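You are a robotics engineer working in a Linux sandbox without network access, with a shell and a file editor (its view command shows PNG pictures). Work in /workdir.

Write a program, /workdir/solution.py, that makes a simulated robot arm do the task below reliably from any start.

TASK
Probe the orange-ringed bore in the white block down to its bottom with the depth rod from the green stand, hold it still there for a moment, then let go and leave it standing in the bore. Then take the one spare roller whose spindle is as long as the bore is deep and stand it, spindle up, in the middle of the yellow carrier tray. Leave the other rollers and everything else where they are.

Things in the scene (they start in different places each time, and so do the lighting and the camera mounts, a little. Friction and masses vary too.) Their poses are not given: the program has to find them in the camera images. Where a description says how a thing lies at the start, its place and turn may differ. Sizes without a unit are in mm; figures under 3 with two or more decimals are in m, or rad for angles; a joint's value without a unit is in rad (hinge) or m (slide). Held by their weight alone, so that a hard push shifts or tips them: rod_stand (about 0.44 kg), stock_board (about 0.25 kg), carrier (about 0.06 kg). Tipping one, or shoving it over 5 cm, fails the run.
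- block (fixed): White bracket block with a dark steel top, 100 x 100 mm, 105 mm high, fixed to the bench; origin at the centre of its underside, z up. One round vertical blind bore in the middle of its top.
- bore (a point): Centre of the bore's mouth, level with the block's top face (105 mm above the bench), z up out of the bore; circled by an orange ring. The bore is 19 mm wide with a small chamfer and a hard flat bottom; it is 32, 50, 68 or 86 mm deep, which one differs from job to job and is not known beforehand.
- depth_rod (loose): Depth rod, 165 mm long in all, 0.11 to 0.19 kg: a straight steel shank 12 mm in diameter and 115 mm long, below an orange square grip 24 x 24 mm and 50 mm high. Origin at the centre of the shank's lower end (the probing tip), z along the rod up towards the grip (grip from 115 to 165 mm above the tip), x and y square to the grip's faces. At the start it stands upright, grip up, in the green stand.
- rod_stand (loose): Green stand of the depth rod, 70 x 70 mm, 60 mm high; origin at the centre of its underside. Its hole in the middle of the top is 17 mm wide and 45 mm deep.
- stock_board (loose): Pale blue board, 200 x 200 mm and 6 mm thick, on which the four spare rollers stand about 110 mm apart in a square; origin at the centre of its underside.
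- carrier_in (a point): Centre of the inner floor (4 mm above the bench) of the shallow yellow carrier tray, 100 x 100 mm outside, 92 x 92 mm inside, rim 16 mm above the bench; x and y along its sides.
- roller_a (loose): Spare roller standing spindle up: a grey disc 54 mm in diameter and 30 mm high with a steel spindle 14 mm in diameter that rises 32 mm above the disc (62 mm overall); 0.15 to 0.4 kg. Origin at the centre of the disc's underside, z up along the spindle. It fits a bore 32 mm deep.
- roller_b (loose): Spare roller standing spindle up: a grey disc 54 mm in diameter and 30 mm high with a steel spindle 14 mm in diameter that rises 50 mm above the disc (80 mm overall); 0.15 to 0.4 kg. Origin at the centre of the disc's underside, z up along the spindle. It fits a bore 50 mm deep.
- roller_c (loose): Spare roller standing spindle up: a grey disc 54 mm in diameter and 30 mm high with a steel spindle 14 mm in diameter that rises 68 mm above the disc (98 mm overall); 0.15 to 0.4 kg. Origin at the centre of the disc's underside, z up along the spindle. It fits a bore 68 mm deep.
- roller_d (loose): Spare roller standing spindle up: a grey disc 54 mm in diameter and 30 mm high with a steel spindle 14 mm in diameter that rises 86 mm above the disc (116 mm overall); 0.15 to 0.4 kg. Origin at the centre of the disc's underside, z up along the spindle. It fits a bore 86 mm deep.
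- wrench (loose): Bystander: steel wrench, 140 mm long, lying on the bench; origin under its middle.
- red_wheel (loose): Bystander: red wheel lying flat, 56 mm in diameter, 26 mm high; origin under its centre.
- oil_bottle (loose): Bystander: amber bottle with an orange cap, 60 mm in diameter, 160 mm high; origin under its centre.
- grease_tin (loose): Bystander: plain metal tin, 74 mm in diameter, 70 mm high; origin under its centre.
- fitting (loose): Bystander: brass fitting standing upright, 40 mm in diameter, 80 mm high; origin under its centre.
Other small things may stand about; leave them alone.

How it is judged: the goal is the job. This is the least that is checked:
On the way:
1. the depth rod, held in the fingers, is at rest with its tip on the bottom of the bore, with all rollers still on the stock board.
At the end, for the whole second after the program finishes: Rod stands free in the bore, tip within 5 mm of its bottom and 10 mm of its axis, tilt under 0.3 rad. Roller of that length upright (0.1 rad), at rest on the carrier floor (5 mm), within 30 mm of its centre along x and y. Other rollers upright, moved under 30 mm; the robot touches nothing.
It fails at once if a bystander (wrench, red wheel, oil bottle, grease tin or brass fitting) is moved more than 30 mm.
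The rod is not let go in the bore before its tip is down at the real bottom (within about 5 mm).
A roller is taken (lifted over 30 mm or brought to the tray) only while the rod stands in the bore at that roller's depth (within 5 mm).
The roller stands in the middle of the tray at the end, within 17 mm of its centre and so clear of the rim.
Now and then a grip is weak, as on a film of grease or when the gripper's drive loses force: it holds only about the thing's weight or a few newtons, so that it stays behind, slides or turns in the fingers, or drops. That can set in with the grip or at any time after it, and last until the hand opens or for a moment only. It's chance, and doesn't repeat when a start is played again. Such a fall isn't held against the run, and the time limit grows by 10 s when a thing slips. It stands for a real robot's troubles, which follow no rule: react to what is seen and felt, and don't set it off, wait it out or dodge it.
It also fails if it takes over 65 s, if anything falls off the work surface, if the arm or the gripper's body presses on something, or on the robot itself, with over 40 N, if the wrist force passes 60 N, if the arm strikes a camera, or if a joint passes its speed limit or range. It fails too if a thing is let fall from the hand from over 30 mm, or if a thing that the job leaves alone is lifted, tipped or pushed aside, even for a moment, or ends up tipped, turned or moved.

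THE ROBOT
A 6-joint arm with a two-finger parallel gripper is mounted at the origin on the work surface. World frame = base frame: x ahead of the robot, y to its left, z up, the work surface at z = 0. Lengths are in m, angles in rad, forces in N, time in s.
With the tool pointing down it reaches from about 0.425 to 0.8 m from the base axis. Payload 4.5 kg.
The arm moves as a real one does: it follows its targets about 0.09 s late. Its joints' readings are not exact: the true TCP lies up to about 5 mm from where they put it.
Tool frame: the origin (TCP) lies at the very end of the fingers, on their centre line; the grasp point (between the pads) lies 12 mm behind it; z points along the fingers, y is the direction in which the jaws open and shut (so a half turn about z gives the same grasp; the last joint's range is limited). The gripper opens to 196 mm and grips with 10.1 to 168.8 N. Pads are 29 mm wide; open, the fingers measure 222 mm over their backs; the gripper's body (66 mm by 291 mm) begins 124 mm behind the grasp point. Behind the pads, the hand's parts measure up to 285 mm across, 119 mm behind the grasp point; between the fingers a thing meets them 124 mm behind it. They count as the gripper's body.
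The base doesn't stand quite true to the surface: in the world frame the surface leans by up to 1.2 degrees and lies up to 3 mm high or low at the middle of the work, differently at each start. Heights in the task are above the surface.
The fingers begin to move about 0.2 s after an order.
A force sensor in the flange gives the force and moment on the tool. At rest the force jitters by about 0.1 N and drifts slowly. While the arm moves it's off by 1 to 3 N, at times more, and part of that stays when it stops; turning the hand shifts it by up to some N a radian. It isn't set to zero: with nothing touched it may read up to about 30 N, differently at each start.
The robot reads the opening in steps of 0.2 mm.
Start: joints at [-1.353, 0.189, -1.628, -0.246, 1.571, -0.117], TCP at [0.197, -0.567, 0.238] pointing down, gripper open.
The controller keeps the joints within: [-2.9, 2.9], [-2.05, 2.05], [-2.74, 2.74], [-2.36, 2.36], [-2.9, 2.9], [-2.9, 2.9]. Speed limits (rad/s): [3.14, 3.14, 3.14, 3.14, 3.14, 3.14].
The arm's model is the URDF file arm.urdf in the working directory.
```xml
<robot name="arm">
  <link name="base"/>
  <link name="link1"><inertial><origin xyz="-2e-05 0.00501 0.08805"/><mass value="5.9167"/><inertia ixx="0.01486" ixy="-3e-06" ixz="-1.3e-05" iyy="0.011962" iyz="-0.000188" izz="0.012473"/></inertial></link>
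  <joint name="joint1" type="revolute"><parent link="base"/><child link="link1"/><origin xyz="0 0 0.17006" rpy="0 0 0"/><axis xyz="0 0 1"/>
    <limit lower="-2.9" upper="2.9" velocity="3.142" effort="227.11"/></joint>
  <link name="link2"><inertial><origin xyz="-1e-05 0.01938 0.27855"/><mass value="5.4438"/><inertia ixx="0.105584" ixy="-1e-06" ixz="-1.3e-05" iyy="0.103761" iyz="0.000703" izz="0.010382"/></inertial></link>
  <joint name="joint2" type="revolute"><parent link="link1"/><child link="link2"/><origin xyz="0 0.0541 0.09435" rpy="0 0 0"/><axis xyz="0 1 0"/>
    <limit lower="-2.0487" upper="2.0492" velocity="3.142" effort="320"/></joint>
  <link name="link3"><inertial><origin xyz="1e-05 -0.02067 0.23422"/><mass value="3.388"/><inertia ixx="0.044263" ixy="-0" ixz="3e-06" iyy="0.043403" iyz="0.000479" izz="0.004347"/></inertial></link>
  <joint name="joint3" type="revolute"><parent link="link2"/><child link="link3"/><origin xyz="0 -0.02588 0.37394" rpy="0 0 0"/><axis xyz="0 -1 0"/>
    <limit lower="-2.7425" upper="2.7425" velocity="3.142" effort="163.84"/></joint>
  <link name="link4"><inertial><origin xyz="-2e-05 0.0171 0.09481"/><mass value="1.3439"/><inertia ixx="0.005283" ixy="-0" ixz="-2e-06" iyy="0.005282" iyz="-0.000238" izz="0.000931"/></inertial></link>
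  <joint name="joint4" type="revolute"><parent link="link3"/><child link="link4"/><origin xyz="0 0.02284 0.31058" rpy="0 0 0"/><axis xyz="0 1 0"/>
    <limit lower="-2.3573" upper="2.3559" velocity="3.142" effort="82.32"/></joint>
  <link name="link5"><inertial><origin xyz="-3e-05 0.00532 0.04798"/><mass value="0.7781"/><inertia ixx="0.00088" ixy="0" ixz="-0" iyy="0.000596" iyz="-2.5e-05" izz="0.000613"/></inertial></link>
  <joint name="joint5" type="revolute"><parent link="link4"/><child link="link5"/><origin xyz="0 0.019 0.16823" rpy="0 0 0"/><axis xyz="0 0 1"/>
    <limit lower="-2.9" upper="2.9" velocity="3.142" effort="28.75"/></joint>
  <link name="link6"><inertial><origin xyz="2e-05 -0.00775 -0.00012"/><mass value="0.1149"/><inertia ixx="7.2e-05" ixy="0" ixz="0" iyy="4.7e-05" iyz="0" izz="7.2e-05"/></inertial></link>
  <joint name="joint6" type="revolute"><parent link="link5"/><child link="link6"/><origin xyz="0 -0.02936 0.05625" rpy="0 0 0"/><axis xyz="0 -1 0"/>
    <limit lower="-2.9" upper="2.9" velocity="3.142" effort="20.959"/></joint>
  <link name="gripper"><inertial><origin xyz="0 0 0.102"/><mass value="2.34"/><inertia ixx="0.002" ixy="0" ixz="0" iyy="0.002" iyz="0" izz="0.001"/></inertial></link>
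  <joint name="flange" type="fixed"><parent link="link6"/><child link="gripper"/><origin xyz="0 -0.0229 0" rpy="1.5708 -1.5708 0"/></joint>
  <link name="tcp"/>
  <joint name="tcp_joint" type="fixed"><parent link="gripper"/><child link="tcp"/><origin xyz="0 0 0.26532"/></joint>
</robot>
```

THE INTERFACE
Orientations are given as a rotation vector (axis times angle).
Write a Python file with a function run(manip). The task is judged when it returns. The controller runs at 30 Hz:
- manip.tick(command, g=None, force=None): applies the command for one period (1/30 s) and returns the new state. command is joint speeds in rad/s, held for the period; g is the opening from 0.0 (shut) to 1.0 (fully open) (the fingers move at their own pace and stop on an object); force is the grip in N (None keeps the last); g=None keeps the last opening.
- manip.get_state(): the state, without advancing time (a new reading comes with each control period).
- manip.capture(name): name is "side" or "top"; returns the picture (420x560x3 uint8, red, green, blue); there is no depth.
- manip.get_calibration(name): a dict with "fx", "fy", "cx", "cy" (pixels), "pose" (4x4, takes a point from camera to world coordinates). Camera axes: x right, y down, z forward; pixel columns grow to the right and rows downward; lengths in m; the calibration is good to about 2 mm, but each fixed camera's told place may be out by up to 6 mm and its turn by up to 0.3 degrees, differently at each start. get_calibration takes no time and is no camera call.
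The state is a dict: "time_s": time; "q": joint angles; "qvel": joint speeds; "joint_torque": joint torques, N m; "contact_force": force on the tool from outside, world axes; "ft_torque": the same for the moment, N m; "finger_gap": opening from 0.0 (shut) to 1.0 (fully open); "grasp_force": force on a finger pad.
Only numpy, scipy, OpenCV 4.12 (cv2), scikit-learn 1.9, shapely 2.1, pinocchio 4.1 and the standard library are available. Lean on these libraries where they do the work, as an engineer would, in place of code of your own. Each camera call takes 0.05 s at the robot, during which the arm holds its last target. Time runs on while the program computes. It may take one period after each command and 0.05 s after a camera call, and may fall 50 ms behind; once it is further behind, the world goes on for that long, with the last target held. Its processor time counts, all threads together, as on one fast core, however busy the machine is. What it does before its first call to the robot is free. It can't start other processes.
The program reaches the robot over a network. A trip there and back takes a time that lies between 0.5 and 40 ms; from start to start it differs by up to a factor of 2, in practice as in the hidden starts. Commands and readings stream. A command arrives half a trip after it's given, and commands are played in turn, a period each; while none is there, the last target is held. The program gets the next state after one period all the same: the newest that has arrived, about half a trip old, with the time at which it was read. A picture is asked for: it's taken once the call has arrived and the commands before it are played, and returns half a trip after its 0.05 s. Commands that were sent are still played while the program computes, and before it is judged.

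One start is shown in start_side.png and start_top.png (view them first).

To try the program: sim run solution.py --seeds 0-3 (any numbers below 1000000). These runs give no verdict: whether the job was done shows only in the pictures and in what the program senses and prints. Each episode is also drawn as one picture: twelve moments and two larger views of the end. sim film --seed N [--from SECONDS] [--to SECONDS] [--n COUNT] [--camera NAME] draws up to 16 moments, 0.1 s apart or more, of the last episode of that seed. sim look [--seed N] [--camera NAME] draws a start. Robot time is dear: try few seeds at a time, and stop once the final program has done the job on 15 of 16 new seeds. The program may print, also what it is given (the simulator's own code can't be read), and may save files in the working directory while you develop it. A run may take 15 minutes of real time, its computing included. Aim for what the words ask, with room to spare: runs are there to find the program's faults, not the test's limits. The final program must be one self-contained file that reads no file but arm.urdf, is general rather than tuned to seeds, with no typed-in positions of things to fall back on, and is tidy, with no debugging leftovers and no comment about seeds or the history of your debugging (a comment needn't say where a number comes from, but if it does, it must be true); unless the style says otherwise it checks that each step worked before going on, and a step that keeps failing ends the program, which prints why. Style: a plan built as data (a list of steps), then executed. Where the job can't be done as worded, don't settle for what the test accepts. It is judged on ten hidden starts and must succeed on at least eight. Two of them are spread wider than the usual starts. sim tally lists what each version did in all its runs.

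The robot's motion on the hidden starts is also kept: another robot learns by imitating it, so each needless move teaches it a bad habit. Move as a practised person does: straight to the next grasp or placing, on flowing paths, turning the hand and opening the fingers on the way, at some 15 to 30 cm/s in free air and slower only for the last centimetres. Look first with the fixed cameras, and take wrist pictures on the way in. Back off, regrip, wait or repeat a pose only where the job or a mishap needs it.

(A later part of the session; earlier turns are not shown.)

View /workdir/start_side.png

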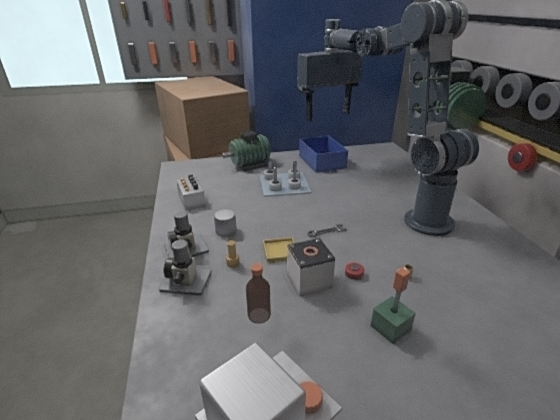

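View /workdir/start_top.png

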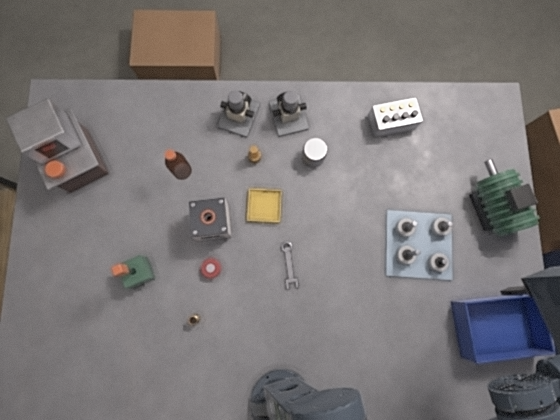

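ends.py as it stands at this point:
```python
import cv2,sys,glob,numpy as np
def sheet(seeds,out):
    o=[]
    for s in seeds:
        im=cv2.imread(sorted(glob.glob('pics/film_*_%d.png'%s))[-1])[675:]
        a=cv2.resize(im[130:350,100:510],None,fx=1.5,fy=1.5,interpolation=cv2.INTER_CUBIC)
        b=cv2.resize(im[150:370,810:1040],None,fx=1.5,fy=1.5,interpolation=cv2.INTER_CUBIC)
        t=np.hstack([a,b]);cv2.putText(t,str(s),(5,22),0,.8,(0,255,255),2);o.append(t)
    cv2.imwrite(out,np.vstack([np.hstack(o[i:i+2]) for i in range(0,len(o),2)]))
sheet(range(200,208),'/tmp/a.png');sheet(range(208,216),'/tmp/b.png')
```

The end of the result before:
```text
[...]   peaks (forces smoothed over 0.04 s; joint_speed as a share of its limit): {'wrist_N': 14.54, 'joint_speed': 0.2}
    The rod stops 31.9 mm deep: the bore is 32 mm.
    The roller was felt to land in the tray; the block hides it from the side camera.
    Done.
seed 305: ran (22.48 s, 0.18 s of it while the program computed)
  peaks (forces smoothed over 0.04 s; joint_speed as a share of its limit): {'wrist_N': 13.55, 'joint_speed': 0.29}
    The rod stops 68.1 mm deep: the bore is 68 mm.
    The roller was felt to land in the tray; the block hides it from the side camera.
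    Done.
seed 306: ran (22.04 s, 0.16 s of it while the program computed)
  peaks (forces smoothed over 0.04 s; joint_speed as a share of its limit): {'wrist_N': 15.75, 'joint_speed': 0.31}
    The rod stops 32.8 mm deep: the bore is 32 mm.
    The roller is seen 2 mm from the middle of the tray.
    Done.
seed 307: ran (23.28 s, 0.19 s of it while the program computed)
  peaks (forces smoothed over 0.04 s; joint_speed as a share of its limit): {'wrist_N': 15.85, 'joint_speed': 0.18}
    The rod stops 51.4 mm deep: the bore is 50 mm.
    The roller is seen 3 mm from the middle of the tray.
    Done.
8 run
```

```bash
cd /workdir; sim run solution.py --seeds 308-315 | tee /tmp/f2 | grep -v -e printed -e drawn; sed -i 's/range(200,208)/range(300,308)/; s/range(208,216)/range(308,316)/' ends.py; python ends.py; sim tally solution.py | tail -15
```

View /tmp/a.png

View /tmp/b.png

```text
seed 308: ran (22.0 s, 0.21 s of it while the program computed)
  peaks (forces smoothed over 0.04 s; joint_speed as a share of its limit): {'wrist_N': 12.15, 'joint_speed': 0.26}
    The rod stops 32.3 mm deep: the bore is 32 mm.
    The roller is seen 3 mm from the middle of the tray.
    Done.
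seed 309: ran (28.2 s, 0.19 s of it while the program computed)
  peaks (forces smoothed over 0.04 s; joint_speed as a share of its limit): {'wrist_N': 15.56, 'joint_speed': 0.38}
    The rod stops 90.6 mm deep: the bore is 86 mm.
    Could not carry the roller to the tray: it slipped out of the fingers.
    The roller was felt to land in the tray; the block hides it from the side camera.
    Done.
seed 310: ran (23.55 s, 0.27 s of it while the program computed)
  peaks (forces smoothed over 0.04 s; joint_speed as a share of its limit): {'wrist_N': 13.72, 'joint_speed': 0.22}
    The rod stops 34.4 mm deep: the bore is 32 mm.
    The roller is seen 5 mm from the middle of the tray.
    Done.
seed 311: ran (25.62 s, 0.16 s of it while the program computed)
  peaks (forces smoothed over 0.04 s; joint_speed as a share of its limit): {'wrist_N': 13.17, 'joint_speed': 0.24}
    The rod stops 31.8 mm deep: the bore is 32 mm.
    Could not carry the roller to the tray: it slipped out of the fingers.
    The roller is seen 4 mm from the middle of the tray.
    Done.
seed 312: ran (23.5 s, 0.16 s of it while the program computed)
  peaks (forces smoothed over 0.04 s; joint_speed as a share of its limit): {'wrist_N': 23.73, 'joint_speed': 0.26}
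    The rod stops 68.6 mm deep: the bore is 68 mm.
    The roller was felt to land in the tray; the block hides it from the side camera.
    Done.
seed 313: ran (23.41 s, 0.19 s of it while the program computed)
  peaks (forces smoothed over 0.04 s; joint_speed as a share of its limit): {'wrist_N': 15.42, 'joint_speed': 0.33}
    The rod stops 50.7 mm deep: the bore is 50 mm.
    The roller is seen 4 mm from the middle of the tray.
    Done.
seed 314: ran (23.26 s, 0.17 s of it while the program computed)
  peaks (forces smoothed over 0.04 s; joint_speed as a share of its limit): {'wrist_N': 9.37, 'joint_speed': 0.2}
    The rod stops 50.2 mm deep: the bore is 50 mm.
    The roller is seen 5 mm from the middle of the tray.
    Done.
seed 315: ran (22.81 s, 0.17 s of it while the program computed)
  peaks (forces smoothed over 0.04 s; joint_speed as a share of its limit): {'wrist_N': 15.29, 'joint_speed': 0.54}
    The rod stops 68.1 mm deep: the bore is 68 mm.
    The roller was felt to land in the tray; the block hides it from the side camera.
    Done.
8 run
version 1, grab.py: 2 runs, on seeds 0-1; peak wrist force 0 N, highest fall 0 mm, largest shift of a thing to be left alone 0 mm
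version 2, grab.py: 12 runs, on seeds 2-13; peak wrist force 0 N, highest fall 0 mm, largest shift of a thing to be left alone 0 mm
version 3, ex1.py: 1 runs, on seeds 0; peak wrist force 2 N, highest fall 0 mm, largest shift of a thing to be left alone 0 mm
version 4, grab.py: 26 runs, on seeds 14-39; peak wrist force 0 N, highest fall 0 mm, largest shift of a thing to be left alone 0 mm
version 5, dev.py: 19 runs, on seeds 0-9,100-107; peak wrist force 18 N, highest fall 0 mm, largest shift of a thing to be left alone 1 mm
version 6, fault.py: 12 runs, on seeds 10-21; peak wrist force 29 N, highest fall 117 mm, largest shift of a thing to be left alone 7 mm
version 7, fault2.py: 3 runs, on seeds 104-106; peak wrist force 17 N, highest fall 56 mm, largest shift of a thing to be left alone 1 mm
version 8, solution.py: 16 runs, on seeds 200-215; peak wrist force 19 N, highest fall 0 mm, largest shift of a thing to be left alone 1 mm
version 9, dev.py: 2 runs, on seeds 214; peak wrist force 18 N, highest fall 0 mm, largest shift of a thing to be left alone 0 mm
version 10, solution.py as it stands: 16 runs, on seeds 300-315; peak wrist force 24 N, highest fall 0 mm, largest shift of a thing to be left alone 0 mm
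```

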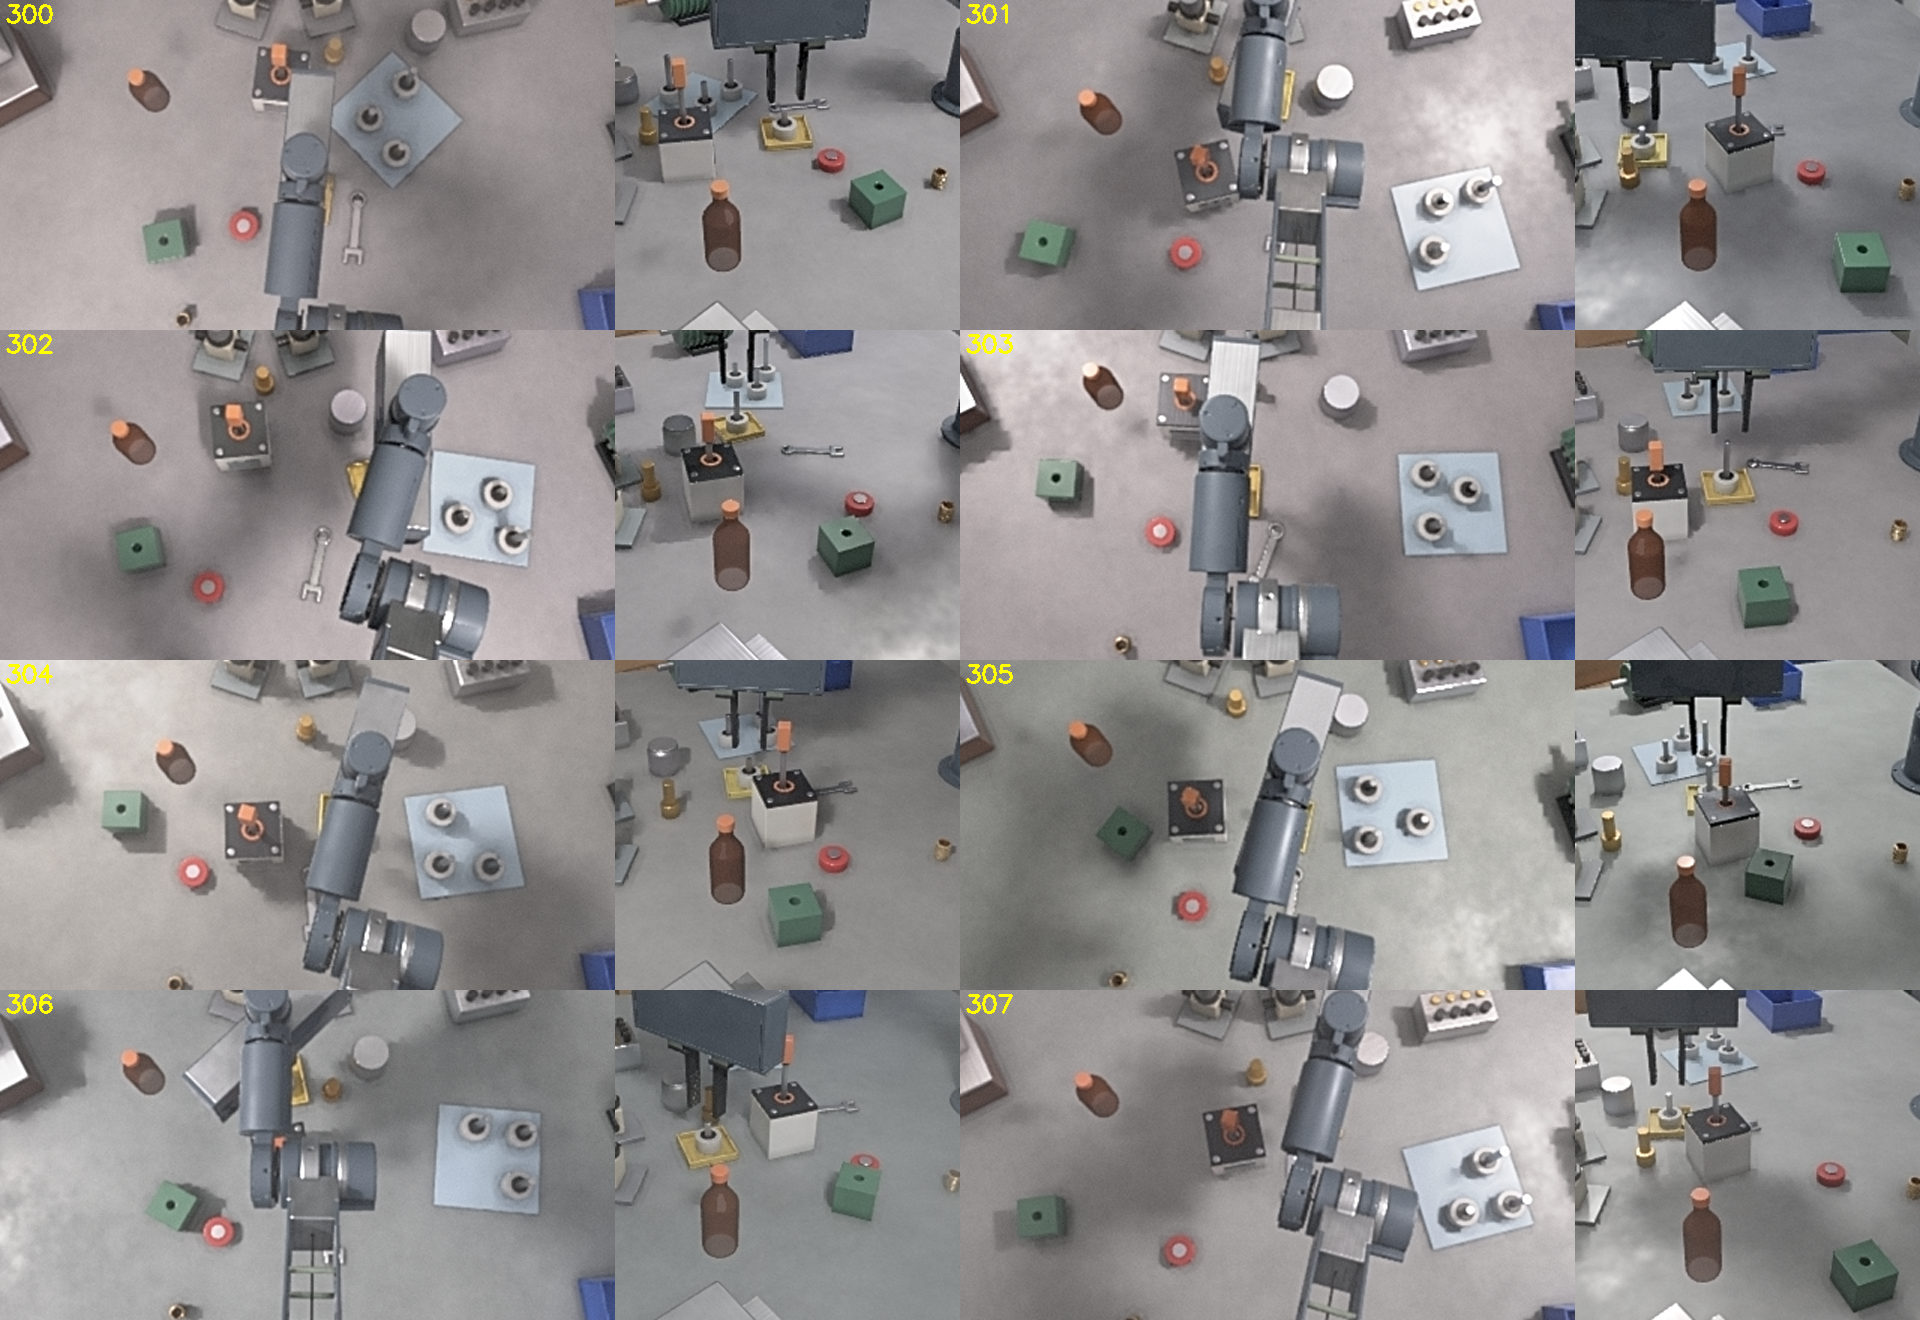

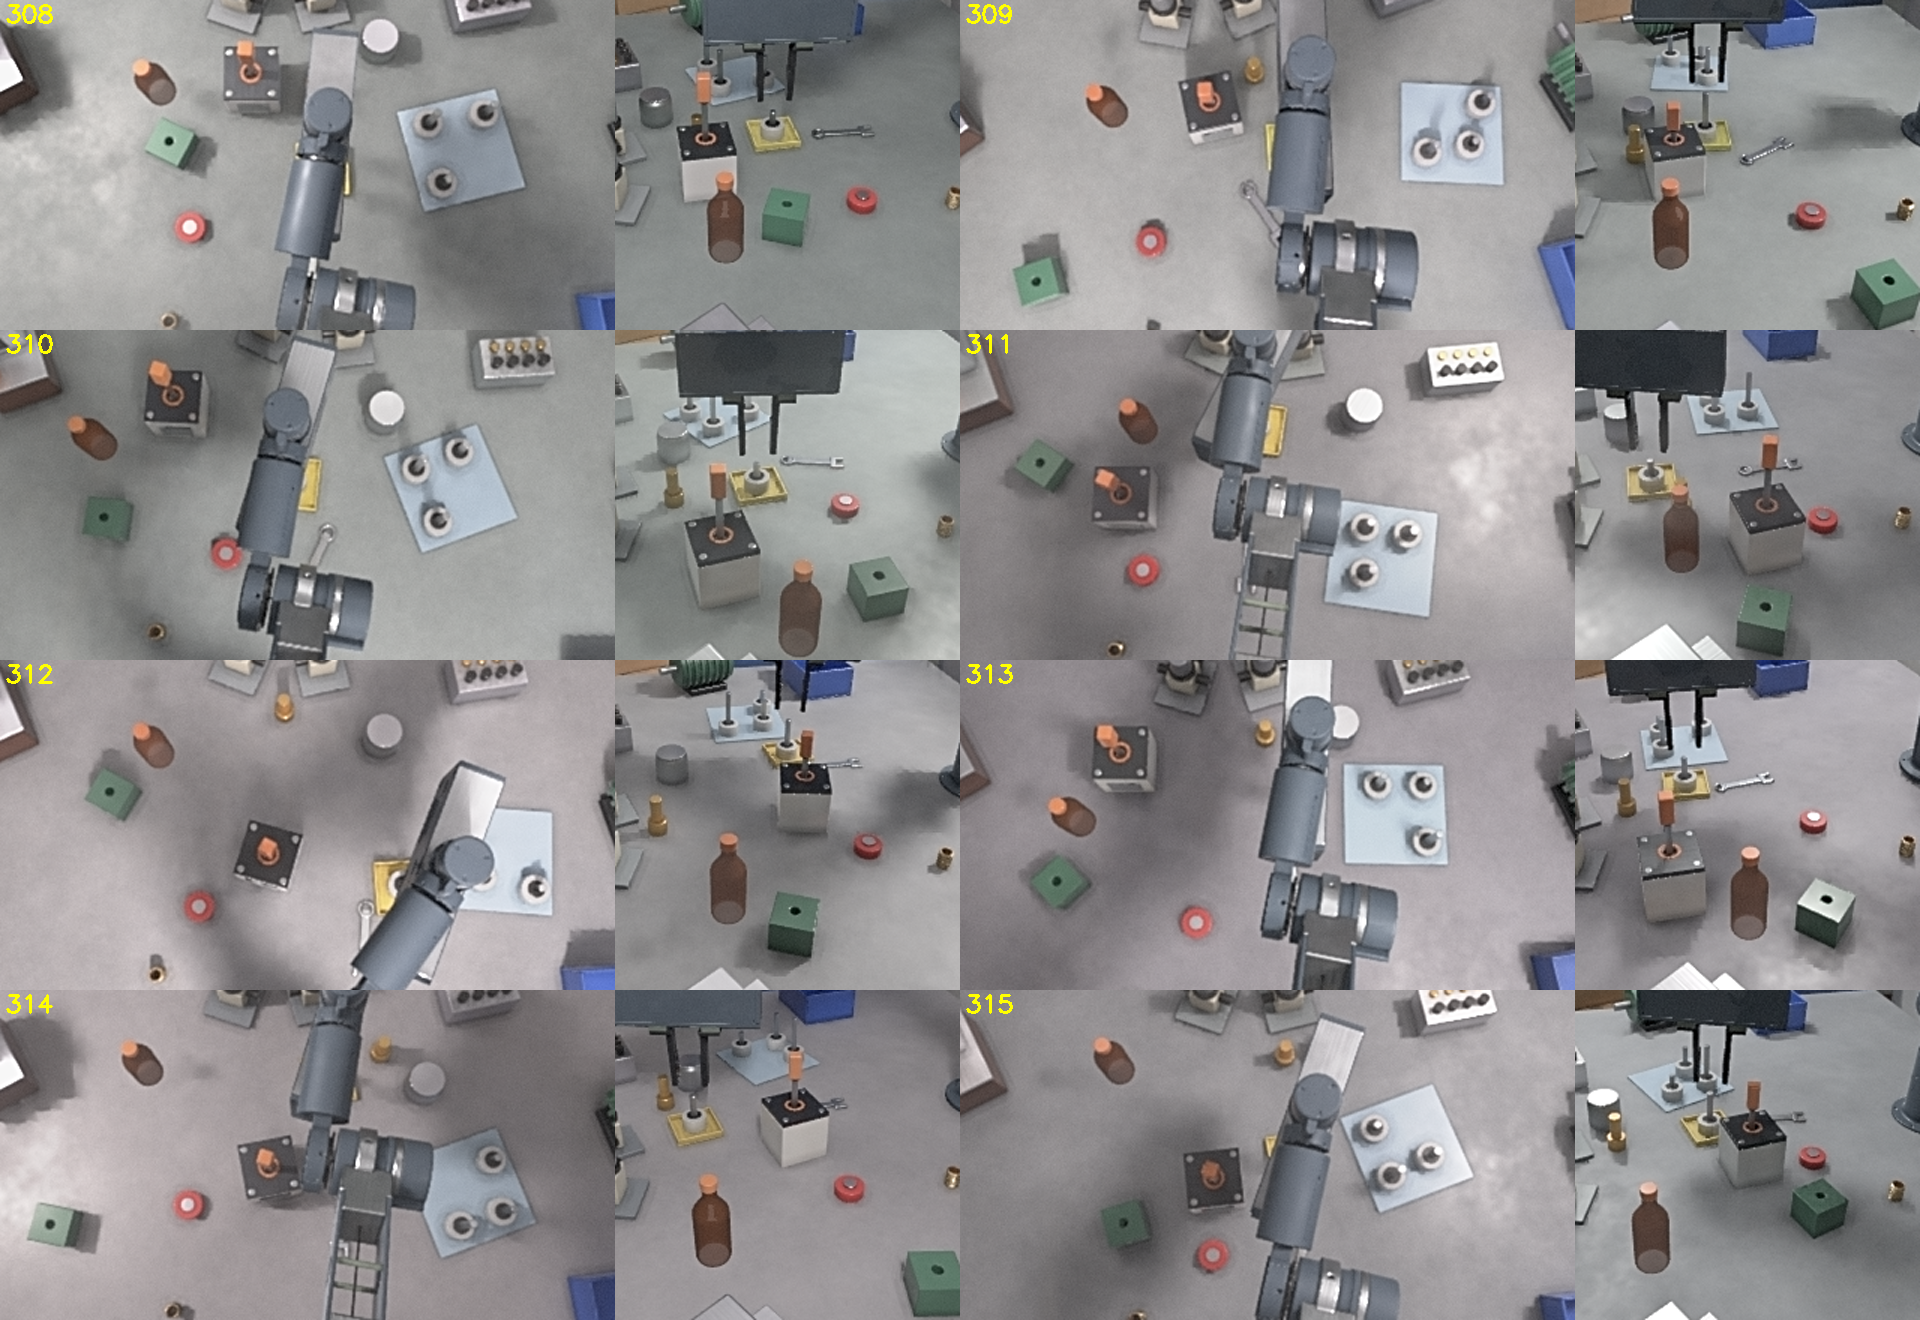

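```bash
cd /workdir; grep -n -i -e seed -e debug -e "open(" -e pickle solution.py; python -m pyflakes solution.py; sed -n 1,62p solution.py; mkdir -p dev && mv an.py an1.py debug_version.py dev.py ed.py ends.py ex1.py fault*.py fault.json grab.py load.py off.py rec.py t[0-9]*.py validated16.py vis.py data logs dev/; rm -rf __pycache__; ls; sim tally solution.py | tail -1
```

```text
"""Probe a bore with the depth rod, then stand the roller of that length in the tray.

Things are found by fitting their outlines to the two fixed pictures. One Kalman filter merges those
sightings, and later ones of the hand, with the errors of the cameras, the bench and the joints.
The last millimetres of each placing are done by feel. The job itself is PLAN, at the end of the file.
"""
import itertools
from collections import Counter, deque
from typing import Callable, NamedTuple

import cv2
import numpy as np
import pinocchio as pin
from scipy.optimize import least_squares
from scipy.spatial.distance import pdist
from scipy.special import expit

# ---------------------------------------------------------------- sizes (m) and settings

DEPTHS = np.array([0.032, 0.050, 0.068, 0.086])
BLOCK_TOP, BLOCK_RADIUS = 0.105, 0.071   # the radius reaches its corners
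BORE_RADIUS, RING_RADIUS, RING_HOLE = 0.0095, 0.020, 0.0134
GRIP_WIDTH, GRIP_HEIGHT, SHANK_LENGTH, SHANK_RADIUS = 0.024, 0.050, 0.115, 0.006
GRIP_SIZE = np.array([GRIP_WIDTH, GRIP_WIDTH, GRIP_HEIGHT]) - 0.002   # as it looks, with its rounded edges
TIP_TO_GRIP = SHANK_LENGTH + GRIP_HEIGHT / 2
STAND_TOP, STAND_FLOOR = 0.060, 0.015
BOARD_TOP, ROLLER_PITCH = 0.006, 0.110
DISC_RADIUS, DISC_HEIGHT, HUB_RADIUS, SPINDLE_RADIUS = 0.027, 0.030, 0.015, 0.007
TRAY_WIDTH, TRAY_FLOOR, TRAY_RIM = 0.100, 0.004, 0.016
BOTTLE_TOP = 0.160
CLUTTER_TOP = 0.080                      # the tallest bystander that may stand between board and tray

FULL_OPENING, PAD_WIDTH, FINGER_THICKNESS = 0.196, 0.029, 0.013
BODY_HALF = np.array([0.033, 0.146])
JOINT_LIMITS = np.array([2.9, 2.05, 2.74, 2.36, 2.9, 2.9])
JOINT_SPEED, NEAREST_REACH = 2.4, 0.46
PERIOD = 1 / 30

TRAVEL, VERTICAL, CLOSING_IN, FEELING = 0.27, 0.17, 0.10, 0.028   # m/s
TURN_RATE = 1.2                                                  # rad/s
ROD_OPENING, ROLLER_OPENING, GRIP_FORCE = 0.060, 0.048, 20.0
ROD_BITE = 0.035                         # how far the fingers reach down over the rod's grip
ROLLER_HOLD = DISC_HEIGHT + 0.010        # the height of the fingertips above the underside of a held roller
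HEADROOM = 0.025                         # under a carried roller
DRAG_FORCE, TOUCH_FORCE, BUMP_FORCE = 2.2, 6.0, 12.0   # N
CLEAR_MARGIN = 20                        # by how much the chosen roller must fit its length better than the next
SLID = 0.0045                            # a seen shift of the rod in the fingers that counts as a slide
UNSEEN = 10.0                            # the uncertainty, in pixels, of an edge that does not show
CENTRED = 0.012                          # how far from the tray's middle the roller may be seen
ATTEMPTS = 3

# Where to try the tip about the bore's estimated place: along and across the side camera's line of sight.
RIM_SEARCH = 0.001 * np.array([(0, 0), (6, 0), (-6, 0), (-2, 6), (2, -6), (-5, -6), (5, 6), (12, 0), (-12, 0),
                               (-9, 6), (9, -6), (11, 6), (-11, -6), (-18, 0), (18, 0)])

UP = np.array([0.0, 0.0, 1.0])


class Setback(Exception):
    """A step did not have the effect it should."""


arm.urdf
dev
pics
solution.py
start_side.png
start_top.png
version 10, solution.py as it stands: 16 runs, on seeds 300-315; peak wrist force 24 N, highest fall 0 mm, largest shift of a thing to be left alone 0 mm
```

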